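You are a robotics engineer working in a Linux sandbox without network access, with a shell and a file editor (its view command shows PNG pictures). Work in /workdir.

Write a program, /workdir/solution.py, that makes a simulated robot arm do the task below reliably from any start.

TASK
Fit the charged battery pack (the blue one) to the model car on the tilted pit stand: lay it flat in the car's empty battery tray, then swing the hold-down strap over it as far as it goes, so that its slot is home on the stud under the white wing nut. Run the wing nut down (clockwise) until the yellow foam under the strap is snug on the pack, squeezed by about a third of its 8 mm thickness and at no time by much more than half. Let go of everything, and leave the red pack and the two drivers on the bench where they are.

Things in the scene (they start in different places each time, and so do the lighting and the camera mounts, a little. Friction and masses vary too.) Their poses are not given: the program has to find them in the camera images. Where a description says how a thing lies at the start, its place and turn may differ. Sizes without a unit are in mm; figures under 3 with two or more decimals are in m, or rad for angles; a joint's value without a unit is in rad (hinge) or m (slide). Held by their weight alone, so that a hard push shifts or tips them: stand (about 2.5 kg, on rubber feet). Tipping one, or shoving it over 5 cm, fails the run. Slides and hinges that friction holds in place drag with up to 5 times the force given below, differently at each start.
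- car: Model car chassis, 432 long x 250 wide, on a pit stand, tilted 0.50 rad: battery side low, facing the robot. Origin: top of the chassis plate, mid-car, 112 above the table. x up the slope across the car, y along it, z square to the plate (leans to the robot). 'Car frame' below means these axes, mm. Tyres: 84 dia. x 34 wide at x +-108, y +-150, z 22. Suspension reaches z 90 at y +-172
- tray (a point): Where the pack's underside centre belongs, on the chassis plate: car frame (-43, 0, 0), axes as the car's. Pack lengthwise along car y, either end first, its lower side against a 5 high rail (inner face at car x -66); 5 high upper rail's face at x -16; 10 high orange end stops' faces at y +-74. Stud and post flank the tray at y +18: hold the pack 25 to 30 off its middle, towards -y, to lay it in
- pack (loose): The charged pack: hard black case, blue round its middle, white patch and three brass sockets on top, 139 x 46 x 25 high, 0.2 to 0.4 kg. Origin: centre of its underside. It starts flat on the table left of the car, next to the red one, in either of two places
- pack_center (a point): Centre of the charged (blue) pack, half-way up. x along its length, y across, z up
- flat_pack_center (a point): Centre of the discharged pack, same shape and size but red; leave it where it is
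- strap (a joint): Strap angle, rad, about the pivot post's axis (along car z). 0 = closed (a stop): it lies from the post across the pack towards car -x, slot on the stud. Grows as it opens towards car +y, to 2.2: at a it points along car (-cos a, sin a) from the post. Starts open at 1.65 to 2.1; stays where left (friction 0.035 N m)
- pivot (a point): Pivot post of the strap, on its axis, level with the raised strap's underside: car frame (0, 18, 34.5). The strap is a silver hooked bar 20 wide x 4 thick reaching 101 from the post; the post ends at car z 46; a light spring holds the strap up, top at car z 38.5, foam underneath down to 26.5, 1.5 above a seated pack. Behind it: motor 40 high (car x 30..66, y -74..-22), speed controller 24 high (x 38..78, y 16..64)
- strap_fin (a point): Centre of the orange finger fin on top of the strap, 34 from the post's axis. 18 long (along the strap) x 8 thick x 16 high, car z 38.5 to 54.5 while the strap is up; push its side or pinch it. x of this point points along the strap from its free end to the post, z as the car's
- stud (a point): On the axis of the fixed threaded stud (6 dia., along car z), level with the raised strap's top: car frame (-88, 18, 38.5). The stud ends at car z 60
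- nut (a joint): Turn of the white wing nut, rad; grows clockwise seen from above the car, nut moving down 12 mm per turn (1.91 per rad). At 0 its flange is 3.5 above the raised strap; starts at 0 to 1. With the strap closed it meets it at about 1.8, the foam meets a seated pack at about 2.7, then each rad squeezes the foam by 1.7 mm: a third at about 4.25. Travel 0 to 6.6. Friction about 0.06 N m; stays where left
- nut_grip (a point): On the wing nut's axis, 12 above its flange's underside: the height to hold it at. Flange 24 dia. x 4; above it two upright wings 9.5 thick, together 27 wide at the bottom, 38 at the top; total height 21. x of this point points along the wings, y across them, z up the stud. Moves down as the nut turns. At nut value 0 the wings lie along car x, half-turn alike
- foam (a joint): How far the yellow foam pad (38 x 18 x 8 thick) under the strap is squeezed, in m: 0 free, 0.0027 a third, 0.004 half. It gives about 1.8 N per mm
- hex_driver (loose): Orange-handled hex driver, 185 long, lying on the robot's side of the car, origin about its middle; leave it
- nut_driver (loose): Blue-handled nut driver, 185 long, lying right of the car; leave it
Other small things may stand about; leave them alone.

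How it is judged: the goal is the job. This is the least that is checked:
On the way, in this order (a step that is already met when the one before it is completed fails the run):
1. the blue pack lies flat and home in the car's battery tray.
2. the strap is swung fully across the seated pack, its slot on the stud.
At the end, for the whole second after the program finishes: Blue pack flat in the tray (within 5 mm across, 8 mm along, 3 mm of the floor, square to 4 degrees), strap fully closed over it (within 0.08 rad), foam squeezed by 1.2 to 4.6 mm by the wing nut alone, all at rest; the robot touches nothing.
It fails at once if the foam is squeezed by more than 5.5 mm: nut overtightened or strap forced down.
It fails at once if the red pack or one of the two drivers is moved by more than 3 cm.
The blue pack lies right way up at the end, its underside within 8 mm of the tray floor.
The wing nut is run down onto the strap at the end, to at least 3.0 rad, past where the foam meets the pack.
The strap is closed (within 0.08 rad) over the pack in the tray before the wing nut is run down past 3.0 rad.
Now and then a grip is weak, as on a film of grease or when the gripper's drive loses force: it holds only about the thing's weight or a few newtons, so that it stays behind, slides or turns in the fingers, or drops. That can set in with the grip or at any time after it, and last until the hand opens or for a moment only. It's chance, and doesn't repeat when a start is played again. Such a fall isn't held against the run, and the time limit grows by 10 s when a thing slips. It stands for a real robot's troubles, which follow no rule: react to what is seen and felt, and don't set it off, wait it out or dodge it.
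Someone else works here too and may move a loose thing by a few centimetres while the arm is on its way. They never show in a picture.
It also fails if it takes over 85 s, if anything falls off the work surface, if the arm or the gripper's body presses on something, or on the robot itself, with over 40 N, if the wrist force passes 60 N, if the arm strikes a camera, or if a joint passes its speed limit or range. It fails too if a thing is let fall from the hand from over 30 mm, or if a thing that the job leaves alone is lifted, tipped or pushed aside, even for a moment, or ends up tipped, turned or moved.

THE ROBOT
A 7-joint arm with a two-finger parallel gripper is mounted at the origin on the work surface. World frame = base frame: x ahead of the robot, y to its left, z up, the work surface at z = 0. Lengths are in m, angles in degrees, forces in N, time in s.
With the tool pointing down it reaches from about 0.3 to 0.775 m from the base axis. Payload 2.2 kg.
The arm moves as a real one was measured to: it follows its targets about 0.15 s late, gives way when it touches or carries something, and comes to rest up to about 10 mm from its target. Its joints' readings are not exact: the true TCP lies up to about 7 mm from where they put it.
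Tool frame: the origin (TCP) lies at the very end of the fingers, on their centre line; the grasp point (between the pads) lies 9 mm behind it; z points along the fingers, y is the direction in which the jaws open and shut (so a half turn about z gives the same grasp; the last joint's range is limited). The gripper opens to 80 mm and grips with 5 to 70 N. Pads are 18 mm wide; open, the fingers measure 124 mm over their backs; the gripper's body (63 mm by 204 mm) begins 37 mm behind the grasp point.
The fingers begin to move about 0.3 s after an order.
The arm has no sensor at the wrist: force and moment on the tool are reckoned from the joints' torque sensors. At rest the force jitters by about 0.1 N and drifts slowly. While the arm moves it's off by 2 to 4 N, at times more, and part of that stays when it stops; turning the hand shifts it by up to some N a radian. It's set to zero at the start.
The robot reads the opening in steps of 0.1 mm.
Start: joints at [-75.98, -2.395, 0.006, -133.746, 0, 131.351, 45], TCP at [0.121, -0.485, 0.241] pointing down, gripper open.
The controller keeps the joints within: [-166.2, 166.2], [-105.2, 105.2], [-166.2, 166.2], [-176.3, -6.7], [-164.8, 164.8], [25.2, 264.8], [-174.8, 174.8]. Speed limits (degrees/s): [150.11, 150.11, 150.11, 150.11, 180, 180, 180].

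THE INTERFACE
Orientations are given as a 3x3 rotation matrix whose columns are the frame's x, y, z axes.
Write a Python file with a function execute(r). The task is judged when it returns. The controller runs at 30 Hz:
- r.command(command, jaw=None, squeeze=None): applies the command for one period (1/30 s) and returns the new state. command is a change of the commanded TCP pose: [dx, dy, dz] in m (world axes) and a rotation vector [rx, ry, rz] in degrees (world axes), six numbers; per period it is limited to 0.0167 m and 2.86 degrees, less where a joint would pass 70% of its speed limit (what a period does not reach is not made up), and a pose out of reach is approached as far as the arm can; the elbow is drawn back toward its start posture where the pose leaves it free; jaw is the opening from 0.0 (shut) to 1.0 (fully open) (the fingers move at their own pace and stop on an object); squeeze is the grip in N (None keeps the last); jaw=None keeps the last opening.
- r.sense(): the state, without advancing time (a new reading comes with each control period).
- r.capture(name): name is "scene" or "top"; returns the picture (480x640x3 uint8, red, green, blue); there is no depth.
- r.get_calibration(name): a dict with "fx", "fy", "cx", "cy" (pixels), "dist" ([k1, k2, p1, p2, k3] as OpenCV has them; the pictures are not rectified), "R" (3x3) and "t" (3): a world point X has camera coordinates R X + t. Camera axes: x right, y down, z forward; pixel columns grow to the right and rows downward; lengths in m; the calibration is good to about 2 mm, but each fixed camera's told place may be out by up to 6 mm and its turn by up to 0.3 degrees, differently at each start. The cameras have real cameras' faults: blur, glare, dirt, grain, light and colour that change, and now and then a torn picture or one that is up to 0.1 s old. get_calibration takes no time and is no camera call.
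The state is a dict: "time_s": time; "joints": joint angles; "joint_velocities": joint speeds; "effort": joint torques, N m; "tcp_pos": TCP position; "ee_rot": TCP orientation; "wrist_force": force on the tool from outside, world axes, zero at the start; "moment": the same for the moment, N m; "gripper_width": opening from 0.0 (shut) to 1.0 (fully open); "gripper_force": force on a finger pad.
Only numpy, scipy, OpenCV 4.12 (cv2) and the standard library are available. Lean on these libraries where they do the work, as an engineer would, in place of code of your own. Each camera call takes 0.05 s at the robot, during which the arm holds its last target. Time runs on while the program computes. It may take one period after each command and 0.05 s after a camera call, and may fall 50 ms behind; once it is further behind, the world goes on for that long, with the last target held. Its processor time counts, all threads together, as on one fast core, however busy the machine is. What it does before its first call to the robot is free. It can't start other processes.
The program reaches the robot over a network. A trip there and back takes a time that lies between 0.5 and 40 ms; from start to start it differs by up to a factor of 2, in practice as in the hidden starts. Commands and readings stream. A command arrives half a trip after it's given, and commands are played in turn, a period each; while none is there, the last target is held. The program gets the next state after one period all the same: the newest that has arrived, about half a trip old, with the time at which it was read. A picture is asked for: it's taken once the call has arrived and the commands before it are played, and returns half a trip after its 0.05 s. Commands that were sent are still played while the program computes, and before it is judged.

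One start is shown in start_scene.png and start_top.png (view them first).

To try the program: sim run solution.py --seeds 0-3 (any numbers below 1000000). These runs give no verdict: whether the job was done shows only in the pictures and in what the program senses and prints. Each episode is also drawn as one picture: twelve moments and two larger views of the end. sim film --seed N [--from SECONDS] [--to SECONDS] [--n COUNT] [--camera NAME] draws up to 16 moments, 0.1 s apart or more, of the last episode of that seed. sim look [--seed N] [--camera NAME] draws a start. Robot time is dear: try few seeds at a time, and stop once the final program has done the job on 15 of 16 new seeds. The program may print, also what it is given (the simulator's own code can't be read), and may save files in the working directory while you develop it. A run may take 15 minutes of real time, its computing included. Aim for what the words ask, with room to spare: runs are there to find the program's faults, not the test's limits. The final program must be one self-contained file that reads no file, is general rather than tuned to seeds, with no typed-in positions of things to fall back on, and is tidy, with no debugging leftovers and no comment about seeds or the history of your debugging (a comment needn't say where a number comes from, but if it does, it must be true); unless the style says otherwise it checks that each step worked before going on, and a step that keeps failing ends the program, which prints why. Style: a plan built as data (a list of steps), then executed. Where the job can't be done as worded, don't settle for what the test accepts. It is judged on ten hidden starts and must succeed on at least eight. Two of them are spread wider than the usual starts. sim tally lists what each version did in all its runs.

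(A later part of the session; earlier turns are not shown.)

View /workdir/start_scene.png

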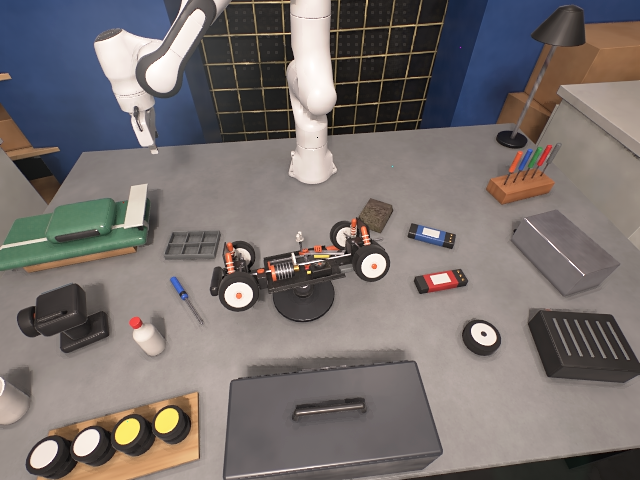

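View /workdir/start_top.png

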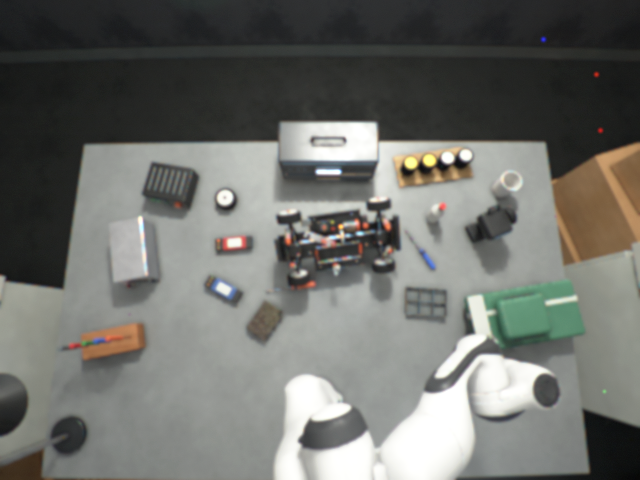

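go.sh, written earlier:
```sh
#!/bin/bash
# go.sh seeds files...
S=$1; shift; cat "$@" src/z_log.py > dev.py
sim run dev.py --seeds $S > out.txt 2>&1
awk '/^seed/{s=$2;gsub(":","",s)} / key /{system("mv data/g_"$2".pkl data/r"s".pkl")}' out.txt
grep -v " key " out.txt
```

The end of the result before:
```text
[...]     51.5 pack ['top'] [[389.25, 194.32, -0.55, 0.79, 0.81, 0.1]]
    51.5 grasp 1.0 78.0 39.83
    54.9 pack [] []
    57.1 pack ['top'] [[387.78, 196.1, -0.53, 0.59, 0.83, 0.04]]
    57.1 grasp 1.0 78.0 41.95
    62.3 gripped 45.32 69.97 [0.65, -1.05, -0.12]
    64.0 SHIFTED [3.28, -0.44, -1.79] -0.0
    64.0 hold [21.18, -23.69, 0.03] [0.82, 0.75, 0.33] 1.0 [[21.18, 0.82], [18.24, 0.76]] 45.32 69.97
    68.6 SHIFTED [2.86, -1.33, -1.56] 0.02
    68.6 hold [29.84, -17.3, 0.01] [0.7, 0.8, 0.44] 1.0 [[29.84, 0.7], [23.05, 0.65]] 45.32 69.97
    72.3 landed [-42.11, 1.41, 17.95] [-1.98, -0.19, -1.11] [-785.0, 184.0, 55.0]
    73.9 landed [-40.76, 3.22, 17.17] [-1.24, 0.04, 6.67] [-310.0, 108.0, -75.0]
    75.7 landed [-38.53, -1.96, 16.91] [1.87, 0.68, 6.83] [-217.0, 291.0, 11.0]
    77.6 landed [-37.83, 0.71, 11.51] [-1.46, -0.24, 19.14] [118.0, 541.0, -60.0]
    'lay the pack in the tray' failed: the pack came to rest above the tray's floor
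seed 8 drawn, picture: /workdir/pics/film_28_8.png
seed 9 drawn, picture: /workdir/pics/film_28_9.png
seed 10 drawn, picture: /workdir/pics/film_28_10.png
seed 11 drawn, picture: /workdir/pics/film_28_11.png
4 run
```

```bash
cd /workdir; python3 pl.py 11 1 42; python3 sh.py 8 40 scene; cp pics/a.png pics/b.png;  python3 sh.py 11 15; python3 -c "
import cv2,numpy as np
cv2.imwrite('pics/a.png',cv2.resize(np.vstack([cv2.imread('pics/b.png')[:336],cv2.imread('pics/a.png')[:672]]),None,fx=.85,fy=.85))"; python3 tail.py 11 32.4 35 4 c;  python3 tail.py 11 9.4 12.4 3 c
```

View /workdir/pics/p.png

View /workdir/pics/a.png

```text
32.45 [-34.1 -29.1  70.1] [-34.8 -30.7  81.7] [-1.9  0.9 -1.5] 69.9 45.3 [  -2   -4    2 -163   24  187  -59]
32.58 [-33.  -28.8  67.9] [-34.8 -31.1  81.7] [-2.   1.3 -0.9] 69.9 45.3 [  -2   -4    3 -163   24  187  -59]
32.72 [-31.9 -28.9  62.6] [-34.8 -30.7  81.5] [-1.3  1.7 -0.5] 69.9 45.3 [  -3   -3    4 -163   24  187  -59]
32.85 [-31.7 -29.5  54.8] [-33.6 -30.9  79.1] [-1.7  2.6  0.1] 69.9 45.3 [  -3   -3    3 -163   23  188  -59]
32.98 [-31.5 -30.5  46. ] [-32.9 -32.6  73. ] [-0.6  1.8  0.9] 69.9 45.3 [  -3   -2    2 -162   16  188  -54]
33.12 [-31.1 -32.1  37.1] [-33.8 -33.2  64.3] [-1.9  1.8  0.9] 69.9 45.3 [  -3    1    1 -162   11  190  -50]
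33.25 [-32.3 -32.3  40.7] [-31.1 -34.1  57.3] [-1.2  1.1 11.6] 70.0 45.3 [  -4    2    1 -161    7  191  -47]
33.38 [-32.2 -31.2  45. ] [-27.3 -36.1  55. ] [ 0.8  0.6 -1.4] 69.9 45.3 [  -5    3    1 -161    5  192  -46]
33.52 [-31.  -31.   38.6] [-27.2 -36.1  55. ] [ 1.1  1.2 -1.3] 69.9 45.3 [  -5    3    1 -161    5  192  -46]
33.65 [-31.3 -31.1  30.7] [-27.3 -36.1  54.4] [ 1.8  1.4 -0.3] 69.9 45.3 [  -5    3    1 -161    5  192  -46]
33.78 [-31.7 -31.2  22.7] [-27.5 -35.9  50.3] [0.7 0.6 1. ] 69.9 45.3 [  -5    4    1 -160    5  192  -46]
33.92 [-32.1 -31.5  14.7] [-27.8 -35.7  42.7] [3.5 1.2 1.4] 69.9 45.3 [  -5    6    1 -159    5  193  -46]
34.05 [-32.7 -31.8   8.2] [-28.1 -35.2  33.8] [3.1 0.9 1.9] 69.9 45.3 [  -5    8    1 -158    5  195  -46]
34.18 [-35.  -32.    6.8] [-31.1 -35.4  24.7] [1.9 1.  0.1] 69.9 45.3 [  -5   10    1 -158    4  195  -46]
34.32 [-35.4 -32.1   8.7] [-32.4 -35.4  20.7] [-3.1  3.9  8.8] 70.0 45.3 [  -5   11    1 -157    4  197  -46]
34.45 [-33.6 -31.8   5.4] [-32.4 -35.5  21. ] [-2.6  3.   4.1] 69.9 45.3 [  -5   11    1 -158    4  197  -46]
34.58 [-33.4 -31.7   2.8] [-32.4 -35.5  21. ] [-2.4  3.   4.1] 69.9 45.3 [  -5   11    1 -158    4  197  -46]
34.72 [-33.3 -31.6  -0.1] [-32.4 -35.5  20.9] [-3.   2.9  6.8] 69.9 45.3 [  -5   11    1 -158    4  197  -46]
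34.85 [-33.2 -31.5  -3.3] [-32.5 -35.4  20.6] [-3.5  3.2 11.3] 70.0 45.3 [  -5   11    0 -158    4  197  -46]
34.98 [-34.7 -33.9   9.4] [-32.5 -35.3  20.3] [-4.9  2.9 16.3] 70.0 45.3 [  -5   11    0 -158    4  197  -46]
9.48 [-46.2 -47.8 -25.2] [-41.  -47.9  -1.5] [-3.8  1.4 14.7] 6.5 0.4 [  -3   16   -3 -156    5  201  -44]
9.58 [-47.9 -48.3 -13.6] [-40.9 -47.8  -1.5] [-3.6  1.6  9.7] 3.7 0.4 [  -3   17   -3 -156    5  201  -44]
9.68 [-48.1 -49.7 -10.4] [-41.  -47.8  -1.4] [-1.8  2.3  4.6] 0.9 0.4 [  -3   17   -3 -156    5  201  -44]
9.78 [-48.1 -50.7  -8.5] [-40.5 -48.3  -1.1] [-0.8  3.1  2.9] 0.0 0.4 [  -3   16   -3 -156    5  201  -44]
9.88 [-48.1 -50.3 -10.6] [-39.1 -49.7  -0.1] [-2.2  2.5  3.2] 0.0 0.4 [  -3   16   -3 -156    5  201  -44]
9.98 [-48.9 -50.1  -9.7] [-38.7 -50.5   0.7] [-2.4  1.9  2.9] 0.0 0.4 [  -3   16   -3 -156    5  201  -44]
10.08 [-49.3 -49.9  -9.3] [-39.8 -50.3   0.7] [-1.4  2.6  2.6] 0.0 0.4 [  -3   16   -3 -156    5  201  -44]
10.18 [-49.1 -49.9  -8.7] [-41.  -49.7   0.7] [0.4 1.6 2.8] 0.0 0.4 [  -2   16   -3 -156    5  201  -44]
10.28 [-48.7 -50.1  -8.4] [-41.2 -49.4   0.8] [1.1 1.8 2.8] 0.0 0.4 [  -2   16   -3 -156    5  201  -44]
10.38 [-48.5 -50.3  -8.3] [-40.7 -49.5   1.2] [0.1 2.8 1.8] 0.0 0.4 [  -2   16   -3 -156    5  201  -44]
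10.48 [-48.7 -50.3  -8.6] [-39.9 -49.9   1.7] [-0.1  3.   1.3] 0.0 0.4 [  -2   16   -4 -156    5  201  -44]
10.58 [-49.1 -50.3  -9.2] [-39.7 -50.2   1.9] [-0.3  2.5  1. ] 0.0 0.4 [  -2   16   -4 -156    5  201  -44]
10.68 [-49.2 -52.4  -9. ] [-40.2 -50.2   1.9] [0.  2.3 0.7] 0.0 0.4 [  -2   16   -4 -156    5  201  -44]
10.78 [-49.1 -54.   -9.2] [-40.8 -50.5   1.9] [0.4 1.8 0.4] 0.0 0.4 [  -2   16   -4 -157    5  201  -44]
10.88 [-48.9 -55.7  -9.2] [-40.9 -51.4   1.8] [0.4 2.  0.8] 0.0 0.4 [  -2   16   -4 -157    5  201  -44]
10.98 [-48.8 -57.4  -9. ] [-40.9 -52.9   1.8] [0.8 2.  0.4] 0.0 0.4 [  -2   16   -4 -157    5  201  -44]
11.08 [-48.8 -59.   -8.9] [-40.7 -55.    1.7] [0.6 1.6 1. ] 0.0 0.4 [  -2   16   -4 -157    5  201  -44]
11.18 [-48.9 -60.4  -8.7] [-40.6 -57.1   1.7] [-0.7  2.6  0.8] 0.0 0.4 [  -3   16   -4 -157    5  201  -44]
11.28 [-49.1 -61.8  -8.5] [-40.4 -59.2   1.6] [0.8 2.  0.2] 0.0 0.4 [  -3   16   -4 -157    5  201  -44]
11.38 [-48.  -60.8 -11.9] [-40.5 -60.3   1.5] [0.5 4.9 0.2] 0.9 0.4 [  -3   16   -4 -157    4  201  -44]
11.48 [-48.2 -58.8 -13.2] [-40.5 -60.4   1.6] [ 0.4  3.8 -0.5] 0.8 0.4 [  -4   16   -4 -157    4  201  -44]
11.58 [-48.3 -56.4 -13.6] [-40.5 -60.2   1.6] [ 0.5  2.8 -0.7] 0.4 0.4 [  -4   16   -4 -157    4  201  -44]
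11.68 [-48.6 -53.9 -13.6] [-40.5 -59.5   1.6] [0.5 1.8 0. ] 0.0 0.4 [  -3   16   -4 -157    4  201  -44]
11.78 [-48.7 -53.3 -13. ] [-40.7 -57.2   1.7] [0.5 1.3 1.2] 0.0 0.4 [  -3   16   -4 -157    4  201  -44]
11.88 [-48.7 -53.3 -13.3] [-40.9 -54.6   1.8] [0.3 0.7 0.1] 0.0 0.4 [  -3   16   -4 -157    4  201  -44]
11.98 [-50.  -54.  -13.1] [-40.9 -53.7   1.8] [0.9 0.8 0.7] 0.0 0.4 [  -3   16   -4 -157    4  201  -44]
12.08 [-52.  -54.2 -13.1] [-40.9 -53.8   1.9] [1.2 0.7 0.7] 0.0 0.4 [  -3   16   -4 -157    4  201  -44]
12.18 [-53.8 -54.3 -13.3] [-42.1 -54.    2.3] [0.7 0.8 1. ] 0.0 0.4 [  -3   16   -4 -157    4  201  -44]
12.28 [-55.3 -54.3 -13.8] [-44.2 -54.3   2.8] [ 2.7  1.7 -1. ] 1.1 0.4 [  -3   16   -4 -157    4  202  -44]
12.38 [-50.9 -53.9  -8.2] [-44.6 -54.4   3.2] [2.4 1.2 1.5] 0.5 0.4 [  -3   16   -4 -157    4  202  -44]
```

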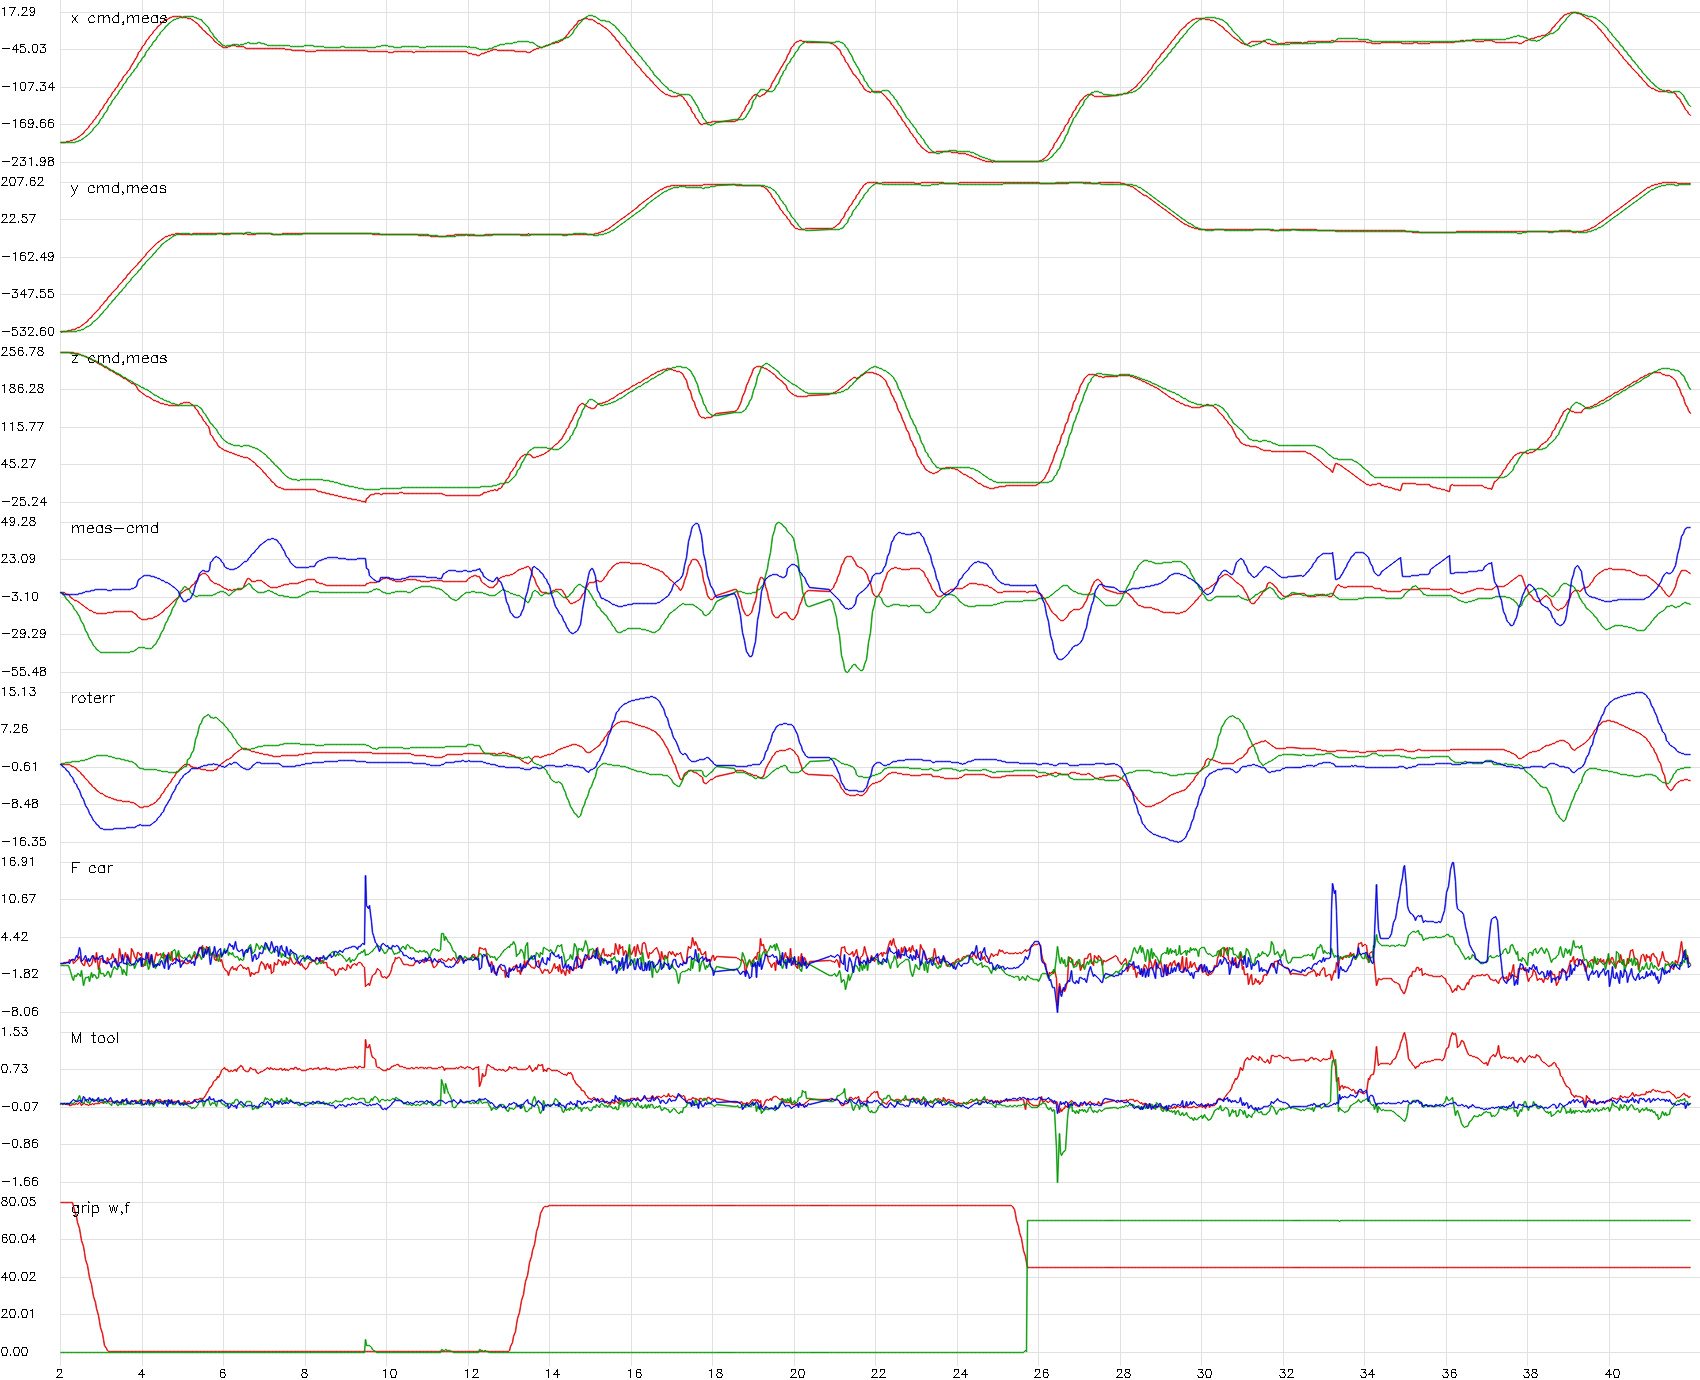

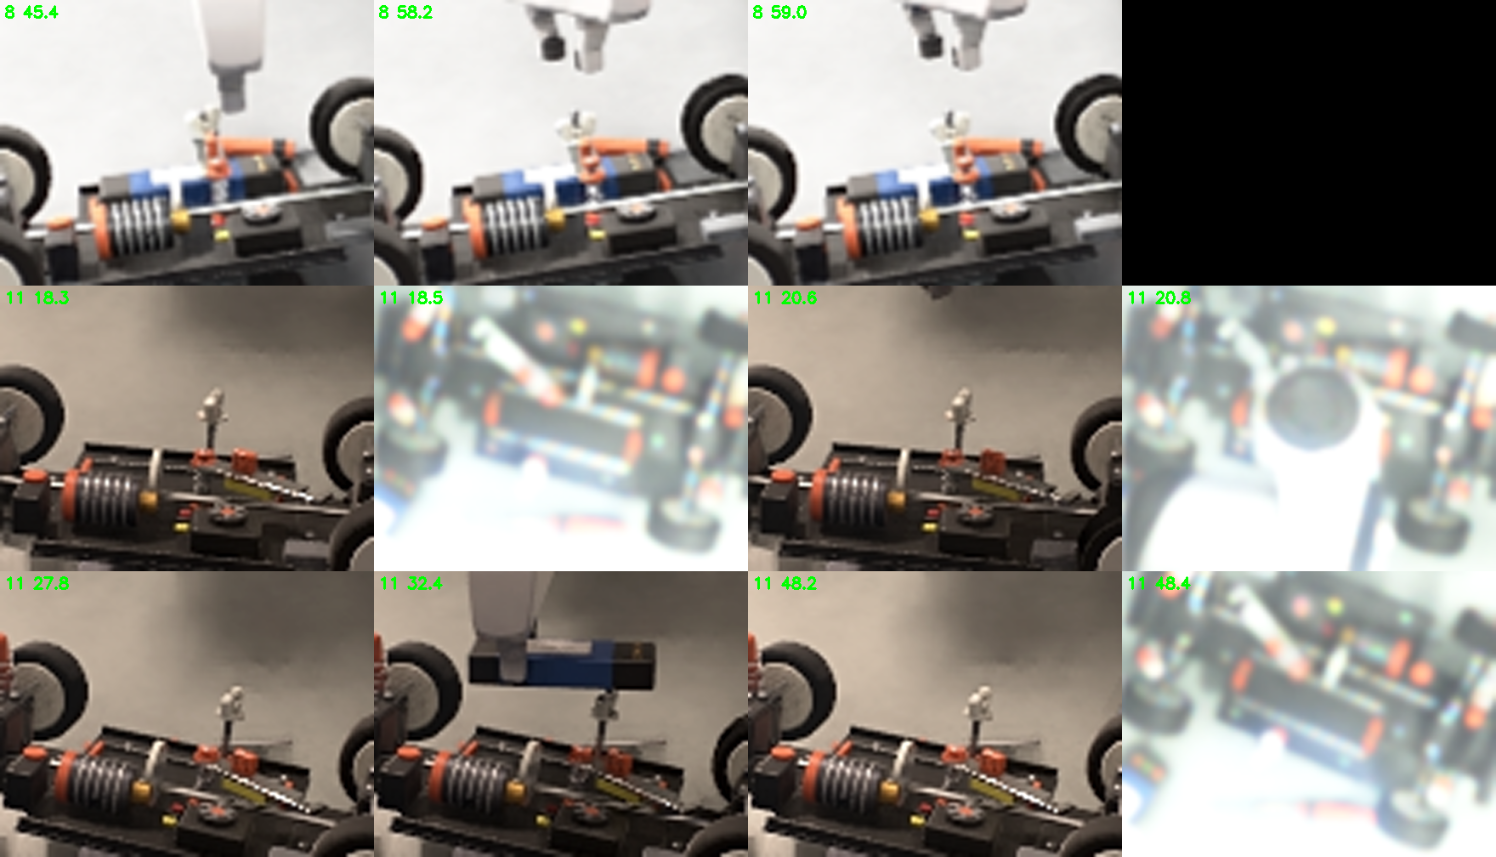

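```bash
cd /workdir; python3 - <<'E'
s=open('src/a_vision.py').read()
s=s.replace('''def car_from_wheels(view):
    """(x, y, yaw) of the car from the two white wheel discs that face the scene camera."""''','''def car_from_wheels(view, middle=(590, -50, 0), reach=(210, 300, 0.7)):
    """(x, y, yaw) of the car, within `reach` of `middle`, from the two white wheel discs that face the scene camera."""
    xs, ys, yaws = (np.arange(m - r, m + r, step) for m, r, step in zip(middle, reach, (7, 7, 0.04)))''')
s=s.replace("grid(np.arange(380, 800, 7), np.arange(-350, 250, 7), [0])","grid(xs, ys, [0])").replace("for yaw in np.arange(-0.7, 0.7, 0.04):","for yaw in yaws:")
s=s.replace("    radii = np.arange(20, 39, 0.5)\n    for _ in range(3):","    radii = np.arange(20, 39, 0.5)\n    for _ in range(4):")
open('src/a_vision.py','w').write(s)
s=open('src/c_job.py').read()
s=s.replace("fit_wheel_rims(view, [*before.pos[:2], before.yaw])","car_from_wheels(view, [*before.pos[:2], before.yaw], (42, 42, 0.24))")
s=s.replace("def see_strap(self, views, least=-0.2):\n        angles = np.arange(least, 2.25, 0.015)","def see_strap(self, views, least, most):\n        angles = np.arange(least, most, 0.015)").replace("self.see_strap(views, 1.4)","self.see_strap(views, 1.45, 2.25)")
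s=s.replace('''        self.see_strap([self.look_at_car()])
        if self.strap''','''        self.see_strap([self.look_at_car()], -0.15, 0.3)
        if self.strap''')
a=s.index("    def find_strap_again");b=s.index("    # ---- the wing nut")
s=s[:a]+s[b:]
s=s.replace("Job.find_strap_again","Job.rise_from_car")
s=s.replace('''            raise StepFailed("the fingers came down on the strap")''','''            self.strap += 0.25
            raise StepFailed("the fingers came down on the strap")''')
s=s.replace('''        short = to_go()
''','''        short = to_go()
        self.strap = min(np.arange(0, 2.2, 0.03), key=lambda angle: np.linalg.norm(self.behind_fin(angle, 45).pos - arm.pose.pos))
''').replace("arm.move(arm.goal.shifted(-9 * closing), 40)","arm.move(self.behind_fin(self.strap, 47, 9), 40)")
s=s.replace("[-41, -48,","[-39, -48,").replace("[-41, -50,","[-39, -50,").replace("[-41, end + 6","[-39, end + 6")
s=s.replace('''    def lift_pack(self):
        arm = self.arm
''','''    def lift_pack(self):
        """Lift the pack, first drawing it out from under the car if need be."""
        arm = self.arm
        car = KDTree(self.car.to_world(np.vstack(CAR_SOLIDS))[:, :2])
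        red = KDTree(self.red_pack.to_world(PACK_FOOTPRINT)[:, :2])
        pack = self.pack.to_world(PACK_FOOTPRINT)[::2, :2]
        hand = arm.goal.to_world(grid(*np.linspace(-HAND_HALF_SIZE, HAND_HALF_SIZE, 7).T, [0]))[:, :2]

        def crowding(shift):
            to_car = car.query(np.vstack([pack, hand]) + shift[:2], distance_upper_bound=22)[0].min()
            to_red = red.query(pack + shift[:2], distance_upper_bound=25)[0].min()
            return max(22 - to_car, 0) + shift.any() * max(25 - to_red, 0) + 0.1 * np.linalg.norm(shift)

        if crowding(np.zeros(3)):
            shift = min(grid(np.arange(-60, 61, 12), np.arange(-60, 61, 12), [0]), key=crowding)
            self.say('draw out', shift)
            arm.move(arm.goal.shifted(shift + 7 * Z), 70, self.pack_gone)
''')
a=s.index("        underside, down =");b=s.index("        def place():")
s=s[:a]+'''        height, as_gripped = self.hold.height, -GRIP_HEIGHT - PAD_CENTRE - 1
        if abs(height - as_gripped) < 4:
            height = (height + as_gripped) / 2
        underside, down = np.array([self.hold.along, 0, height]), -car.rot[:, 2]

'''+s[b:]
a=s.index("        for aim in (");b=s.index("            if self.pack_gone():\n                raise StepFailed(\"the pack slipped out of the fingers over")
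s=s[:a]+'''        for attempt, aim in enumerate(([-40, 0, 16], [-42, 3.5, 15], [-42, -3.5, 15], [-38, 0, 15])):
            if attempt:
                arm.move(arm.goal.shifted(-10 * down), 40)
                arm.wait(0.3)
            resists = arm.resists(down, 8)
            if not arm.move(hand.shifted(car.to_world(aim) - self.pads(hand).to_world(underside)), 55, stopped):
                arm.settle(1.0)
                resists = arm.resists(down, 6)
                arm.creep(down, aim[2] + 10, stopped)
            self.say('landed', place(), self.tcp_on_car())
'''+s[b:]
s=s.replace("fit.match < 0.4 or fit.blueness < 0.05","fit.match < 0.3 or fit.blueness < 0.08")
open('src/c_job.py','w').write(s)
s=open('src/a_vision.py').read()
s=s.replace("from scipy.spatial.transform","from scipy.spatial import KDTree\nfrom scipy.spatial.transform")
open('src/a_vision.py','w').write(s)
E
python3 -c "
from off import *
V=views(11);p=car_from_wheels(V[0])
for v in V:
  if v.name=='scene':t=time.time();print(v.t,car_from_wheels(v,p,(42,42,.24))-p,time.time()-t)
V=views(8);c=car_pose(*car_from_wheels(V[-1]));a=np.arange(-.15,.3,.03);print(strap_evidence(V[-1],c,a))"; ./go.sh 11 src/[abc]_*.py; ./go.sh 4-7 src/[abc]_*.py | grep -vE "touch|swung|drawn"
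```

```text
0.1167 [ 0. -0.  0.] 0.01803135871887207
1.6167 [-0.  0.  0.] 0.01783013343811035
18.2083 [ 0.01  0.01 -0.  ] 0.017874717712402344
20.5 [-0.  0. -0.] 0.017858505249023438
27.7667 [ 7.38 -0.84 -0.15] 0.020367145538330078
32.35 [ 7.38 -0.83 -0.15] 0.023487091064453125
48.1417 [ 7.38 -0.84 -0.15] 0.027350902557373047
48.5917 [ 7.38 -0.84 -0.15] 0.028130531311035156
51.65 [ 7.39 -0.84 -0.15] 0.030423402786254883
54.9833 [ 7.38 -0.84 -0.15] 0.029413223266601562
57.1917 [ 7.37 -0.84 -0.15] 0.028028249740600586
64.125 [ 8.61 -1.05 -0.17] 0.03055596351623535
68.75 [ 8.61 -1.05 -0.17] 0.02753281593322754
[0.48 0.53 0.57 0.6  0.63 0.65 0.65 0.64 0.64 0.64 0.65 0.66 0.68 0.7  0.72]
seed 11: ran (68.52 s, 1.22 s of it while the program computed)
  peaks (forces smoothed over 0.04 s; joint_speed as a share of its limit): {'wrist_N': 11.07, 'joint_speed': 0.71}
  printed:
    0.0 strap 2.08 0.79
    0.0 car [523.33, -25.99, -0.21] [-3.5, 4.0, 0.0]
    0.0 pack ['top'] [[377.85, 189.88, -0.53, 0.87, 0.85, 0.12]]
    9.3 touch [-38.93, -47.87, -1.46]
    11.2 touch [-38.47, -60.4, 1.57]
    12.3 touch [-44.56, -54.82, 3.34]
    12.3 offset [7.14, 4.6, -1.46] [-3.0, 16.0, -4.0, -157.0, 4.0, 202.0, -44.0]
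    12.7 grasp 1.0 78.0 50.4
    18.1 pack [] []
    20.5 pack ['top'] [[384.36, 197.41, -0.46, 0.57, 0.86, 0.06]]
    20.5 grasp 1.0 78.0 48.89
    25.6 gripped 45.32 69.45 [0.26, -0.65, 0.24]
    25.6 draw out [-36.0, 24.0, 0.0]
    28.2 hold [23.77, -27.07, 0.03] [0.84, 0.8, 0.34] 1.0 [[23.77, 0.84], [24.13, 0.79]] 45.17 70.0
    32.8 hold [36.29, -19.72, 0.01] [0.84, 0.82, 0.44] 1.0 [[36.29, 0.84], [34.82, 0.78]] 45.17 70.0
    36.1 landed [-41.37, 1.65, 6.26] [-41.38, -34.74, 16.8]
    38.5 landed [-41.89, 3.05, 6.47] [-42.02, -33.17, 17.56]
    40.9 landed [-42.07, -4.06, 10.37] [-42.19, -40.28, 21.46]
    43.8 landed [-37.88, -0.33, 6.9] [-37.91, -36.59, 17.88]
    45.5 squared [-1.39, -36.26, 17.68] 0.0
    47.0 seated [3.3, -1.97, 0.04] [0.35, 0.27, 0.28]
    52.6 swung [-34.17, 33.69, 45.26] [0.12, 0.74, -2.4]
    53.3 pushed [-35.73, 30.49, 45.94] -0.51 [2.77, 1.42, -1.93] [-117.0, -13.0, 118.0, -156.0, -19.0, 191.0, -9.0]
    54.4 strap -0.02 0.71
    58.8 nut 10.58 59.02 [-87.83, 16.91, 48.14] 0.5 [-108.0, -19.0, 107.0, -162.0, -35.0, 198.0, -55.0]
    64.3 turned 10.29 60.07 [-89.57, 19.89, 40.83] 4.23 [-108.0, -20.0, 118.0, -164.0, -0.0, 199.0, 137.0]
    66.7 strap -0.02 0.7
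    66.7 seated [0.21, -1.87, -0.01] [0.66, 0.41, 0.31]
    Done: pack seated, strap closed, wing nut at 4.23 rad.
seed 11 drawn, picture: /workdir/pics/film_29_11.png
1 run
seed 4: ran (54.13 s, 1.22 s of it while the program computed)
  peaks (forces smoothed over 0.04 s; joint_speed as a share of its limit): {'wrist_N': 8.93, 'joint_speed': 0.57}
  printed:
    0.0 strap 1.78 0.88
    0.0 car [605.37, -4.35, -0.19] [0.5, -1.0, 0.0]
    0.0 pack ['scene', 'top'] [[388.23, 265.79, 0.65, 0.9, 0.96, 0.29], [392.68, 261.76, 0.64, 0.88, 1.0, 0.19]]
    12.8 offset [8.01, 2.13, -1.19] [4.0, 23.0, -9.0, -143.0, 1.0, 194.0, -38.0]
    13.2 grasp 1.0 78.0 52.81
    17.2 pack ['scene'] [[396.01, 266.5, 0.65, 0.9, 0.96, 0.29]]
    17.2 grasp 1.0 78.0 47.22
    20.8 gripped 45.32 69.86 [0.6, 0.14, -0.56]
    22.5 hold [31.93, -12.07, 0.03] [0.89, 0.63, 0.31] 1.0 [[31.93, 0.89], [29.06, 0.83]] 45.32 69.87
    26.4 hold [32.09, -16.18, 0.01] [0.84, 0.76, 0.28] 1.0 [[32.09, 0.84], [31.15, 0.77]] 45.32 69.89
    29.4 landed [-40.31, 0.21, 1.8] [-40.2, -31.86, 10.92]
    31.3 squared [0.06, -31.93, 12.27] 1.31
    32.9 seated [0.78, -0.02, -0.02] [0.57, 0.34, 0.27]
    38.9 pushed [-37.78, 31.4, 46.01] 0.4 [-2.43, 8.14, -2.05] [36.0, 18.0, -31.0, -142.0, -4.0, 185.0, -22.0]
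    40.0 strap 0.01 0.88
    44.4 nut 10.29 59.87 [-87.13, 17.72, 47.26] 0.5 [44.0, 19.0, -39.0, -150.0, -5.0, 192.0, -80.0]
    49.8 turned 10.14 59.94 [-87.18, 20.59, 40.35] 4.23 [10.0, 19.0, 4.0, -146.0, 40.0, 198.0, 90.0]
    52.3 strap 0.01 0.78
    52.3 seated [0.91, -0.28, -0.02] [0.67, 0.48, 0.27]
    Done: pack seated, strap closed, wing nut at 4.23 rad.
seed 5: ran (59.74 s, 1.18 s of it while the program computed)
  peaks (forces smoothed over 0.04 s; joint_speed as a share of its limit): {'wrist_N': 10.77, 'joint_speed': 0.51}
  printed:
    0.0 strap 1.79 0.93
    0.0 car [645.49, -110.77, -0.11] [-1.5, 2.0, 0.0]
    0.0 pack ['scene', 'top'] [[536.65, 198.98, 0.83, 0.83, 0.99, 0.28], [538.87, 196.68, 0.86, 0.79, 1.0, 0.16]]
    12.6 offset [4.27, 0.02, 1.27] [-30.0, 29.0, 13.0, -131.0, -4.0, 187.0, -55.0]
    13.0 grasp -1.0 78.0 17.11
    17.1 pack ['scene'] [[539.91, 198.67, 0.83, 0.82, 0.99, 0.27]]
    17.1 grasp -1.0 78.0 17.22
    21.2 gripped 45.47 69.19 [-0.06, 0.71, -1.69]
    21.2 draw out [0.0, 12.0, 0.0]
    23.3 hold [27.11, -14.5, 0.03] [0.82, 0.55, 0.34] 1.0 [[29.52, 0.74], [27.11, 0.82]] 45.47 69.17
    28.6 hold [30.04, -18.17, 0.01] [0.85, 0.77, 0.47] 1.0 [[31.62, 0.76], [30.04, 0.85]] 45.47 69.2
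    31.6 landed [-39.68, -0.16, 1.75] [-39.6, -30.22, 11.79]
    33.6 squared [0.04, -29.63, 11.94] 1.42
    35.1 seated [-1.5, -1.34, -0.01] [0.58, 0.4, 0.38]
    44.8 pushed [-36.83, 30.36, 44.87] -0.64 [-1.54, 8.37, -2.68] [-13.0, 20.0, 4.0, -135.0, -10.0, 184.0, -39.0]
    46.0 SHIFTED [0.17, -1.69, -0.09] 0.01
    46.0 strap -0.03 0.75
    50.0 nut 10.73 56.92 [-86.72, 18.05, 48.39] 0.5 [-14.0, 19.0, 2.0, -143.0, -15.0, 190.0, -98.0]
    55.5 turned 9.99 60.0 [-86.97, 19.29, 40.9] 4.23 [-21.0, 21.0, 20.0, -140.0, 39.0, 191.0, 67.0]
    58.0 strap -0.03 0.72
    58.0 seated [-0.71, -1.02, 0.01] [0.65, 0.53, 0.44]
    Done: pack seated, strap closed, wing nut at 4.23 rad.
seed 6: ran (58.1 s, 1.2 s of it while the program computed)
  peaks (forces smoothed over 0.04 s; joint_speed as a share of its limit): {'wrist_N': 14.81, 'joint_speed': 0.61}
  printed:
    0.0 strap 1.93 0.89
    0.0 car [583.72, -106.75, -0.07] [-3.5, -1.0, 0.0]
    0.0 pack ['scene', 'top'] [[501.2, 410.47, -1.03, 0.78, 1.0, 0.24], [500.0, 407.35, -1.01, 0.86, 1.0, 0.22]]
    13.4 offset [3.9, 0.14, 1.0] [-40.0, 24.0, 19.0, -142.0, -9.0, 192.0, -55.0]
    13.7 grasp 1.0 74.55 211.46
    18.5 pack ['scene'] [[504.26, 410.46, -1.03, 0.76, 1.0, 0.24]]
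    18.5 grasp 1.0 78.0 211.38
    22.8 gripped 45.32 69.84 [-0.12, -0.4, -0.99]
    24.5 hold [30.84, -16.9, 0.04] [0.9, 0.43, 0.24] 1.0 [[31.49, 0.89], [30.84, 0.9]] 45.32 69.8
    28.9 hold [29.22, -16.13, 0.04] [0.84, 0.78, 0.29] 1.0 [[30.41, 0.81], [29.22, 0.84]] 45.32 69.81
    32.4 landed [-41.31, -0.19, 0.84] [-41.12, -29.43, 9.83]
    34.3 squared [0.27, -29.48, 10.46] 1.79
    35.9 seated [-2.03, -2.43, -0.0] [0.47, 0.33, 0.2]
    42.5 pushed [-35.83, 31.22, 45.03] 0.22 [-0.13, 6.89, -6.68] [-20.0, 13.0, 10.0, -147.0, -7.0, 189.0, -44.0]
    43.6 strap -0.0 0.54
    48.4 nut 10.88 55.55 [-86.79, 17.91, 47.9] 0.5 [-15.0, 13.0, 1.0, -155.0, -13.0, 196.0, -103.0]
    53.8 turned 10.14 60.26 [-87.36, 19.73, 40.72] 4.22 [-45.0, 19.0, 37.0, -155.0, 14.0, 202.0, 84.0]
    56.3 strap -0.0 0.66
    56.3 seated [-0.98, -1.78, -0.0] [0.55, 0.46, 0.22]
    Done: pack seated, strap closed, wing nut at 4.22 rad.
seed 7: ran (58.74 s, 1.38 s of it while the program computed)
  peaks (forces smoothed over 0.04 s; joint_speed as a share of its limit): {'wrist_N': 8.65, 'joint_speed': 0.61}
  printed:
    0.0 strap 2.02 1.14
    0.0 car [607.48, -28.52, -0.14] [1.0, -2.0, 0.0]
    0.0 pack ['scene', 'top'] [[602.69, 380.36, 0.85, 0.9, 1.0, 0.37], [599.84, 379.43, 0.87, 0.8, 1.0, 0.16]]
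    13.0 offset [6.05, -0.05, 0.01] [-10.0, 23.0, 0.0, -141.0, -3.0, 193.0, -43.0]
    13.3 grasp 1.0 78.0 81.37
    17.7 pack ['scene'] [[607.86, 379.54, 0.85, 0.89, 1.0, 0.37]]
    17.7 grasp 1.0 78.0 81.15
    22.1 gripped 45.32 69.85 [-0.13, 0.49, -1.62]
    23.8 hold [31.38, -15.35, 0.08] [0.86, 0.57, 0.39] 1.0 [[31.38, 0.86], [29.1, 0.69]] 45.17 70.0
    27.7 hold [29.27, -19.08, 0.05] [0.86, 0.79, 0.31] 1.0 [[29.27, 0.86], [20.83, 0.83]] 45.17 70.0
    30.2 landed [-40.18, -0.02, 8.66] [-40.03, -29.28, 19.22]
    33.5 landed [-41.87, 3.86, 2.73] [-41.66, -25.42, 13.27]
    35.4 squared [-0.16, -26.29, 13.33] 1.35
    36.9 seated [0.7, 0.14, -0.01] [0.5, 0.37, 0.27]
    43.2 pushed [-36.35, 30.6, 45.56] -0.4 [-2.19, 6.45, -1.57] [21.0, 16.0, -20.0, -143.0, -4.0, 186.0, -30.0]
    44.4 strap -0.02 0.79
    49.0 nut 10.88 56.3 [-87.87, 18.13, 47.04] 0.5 [26.0, 16.0, -24.0, -151.0, -4.0, 194.0, -91.0]
    54.5 turned 10.88 56.36 [-87.46, 19.5, 39.85] 4.23 [-3.0, 18.0, 11.0, -148.0, 36.0, 197.0, 85.0]
    57.0 strap -0.05 0.68
    57.0 seated [4.27, -0.18, 0.01] [0.56, 0.49, 0.34]
    Done: pack seated, strap closed, wing nut at 4.23 rad.
4 run
```

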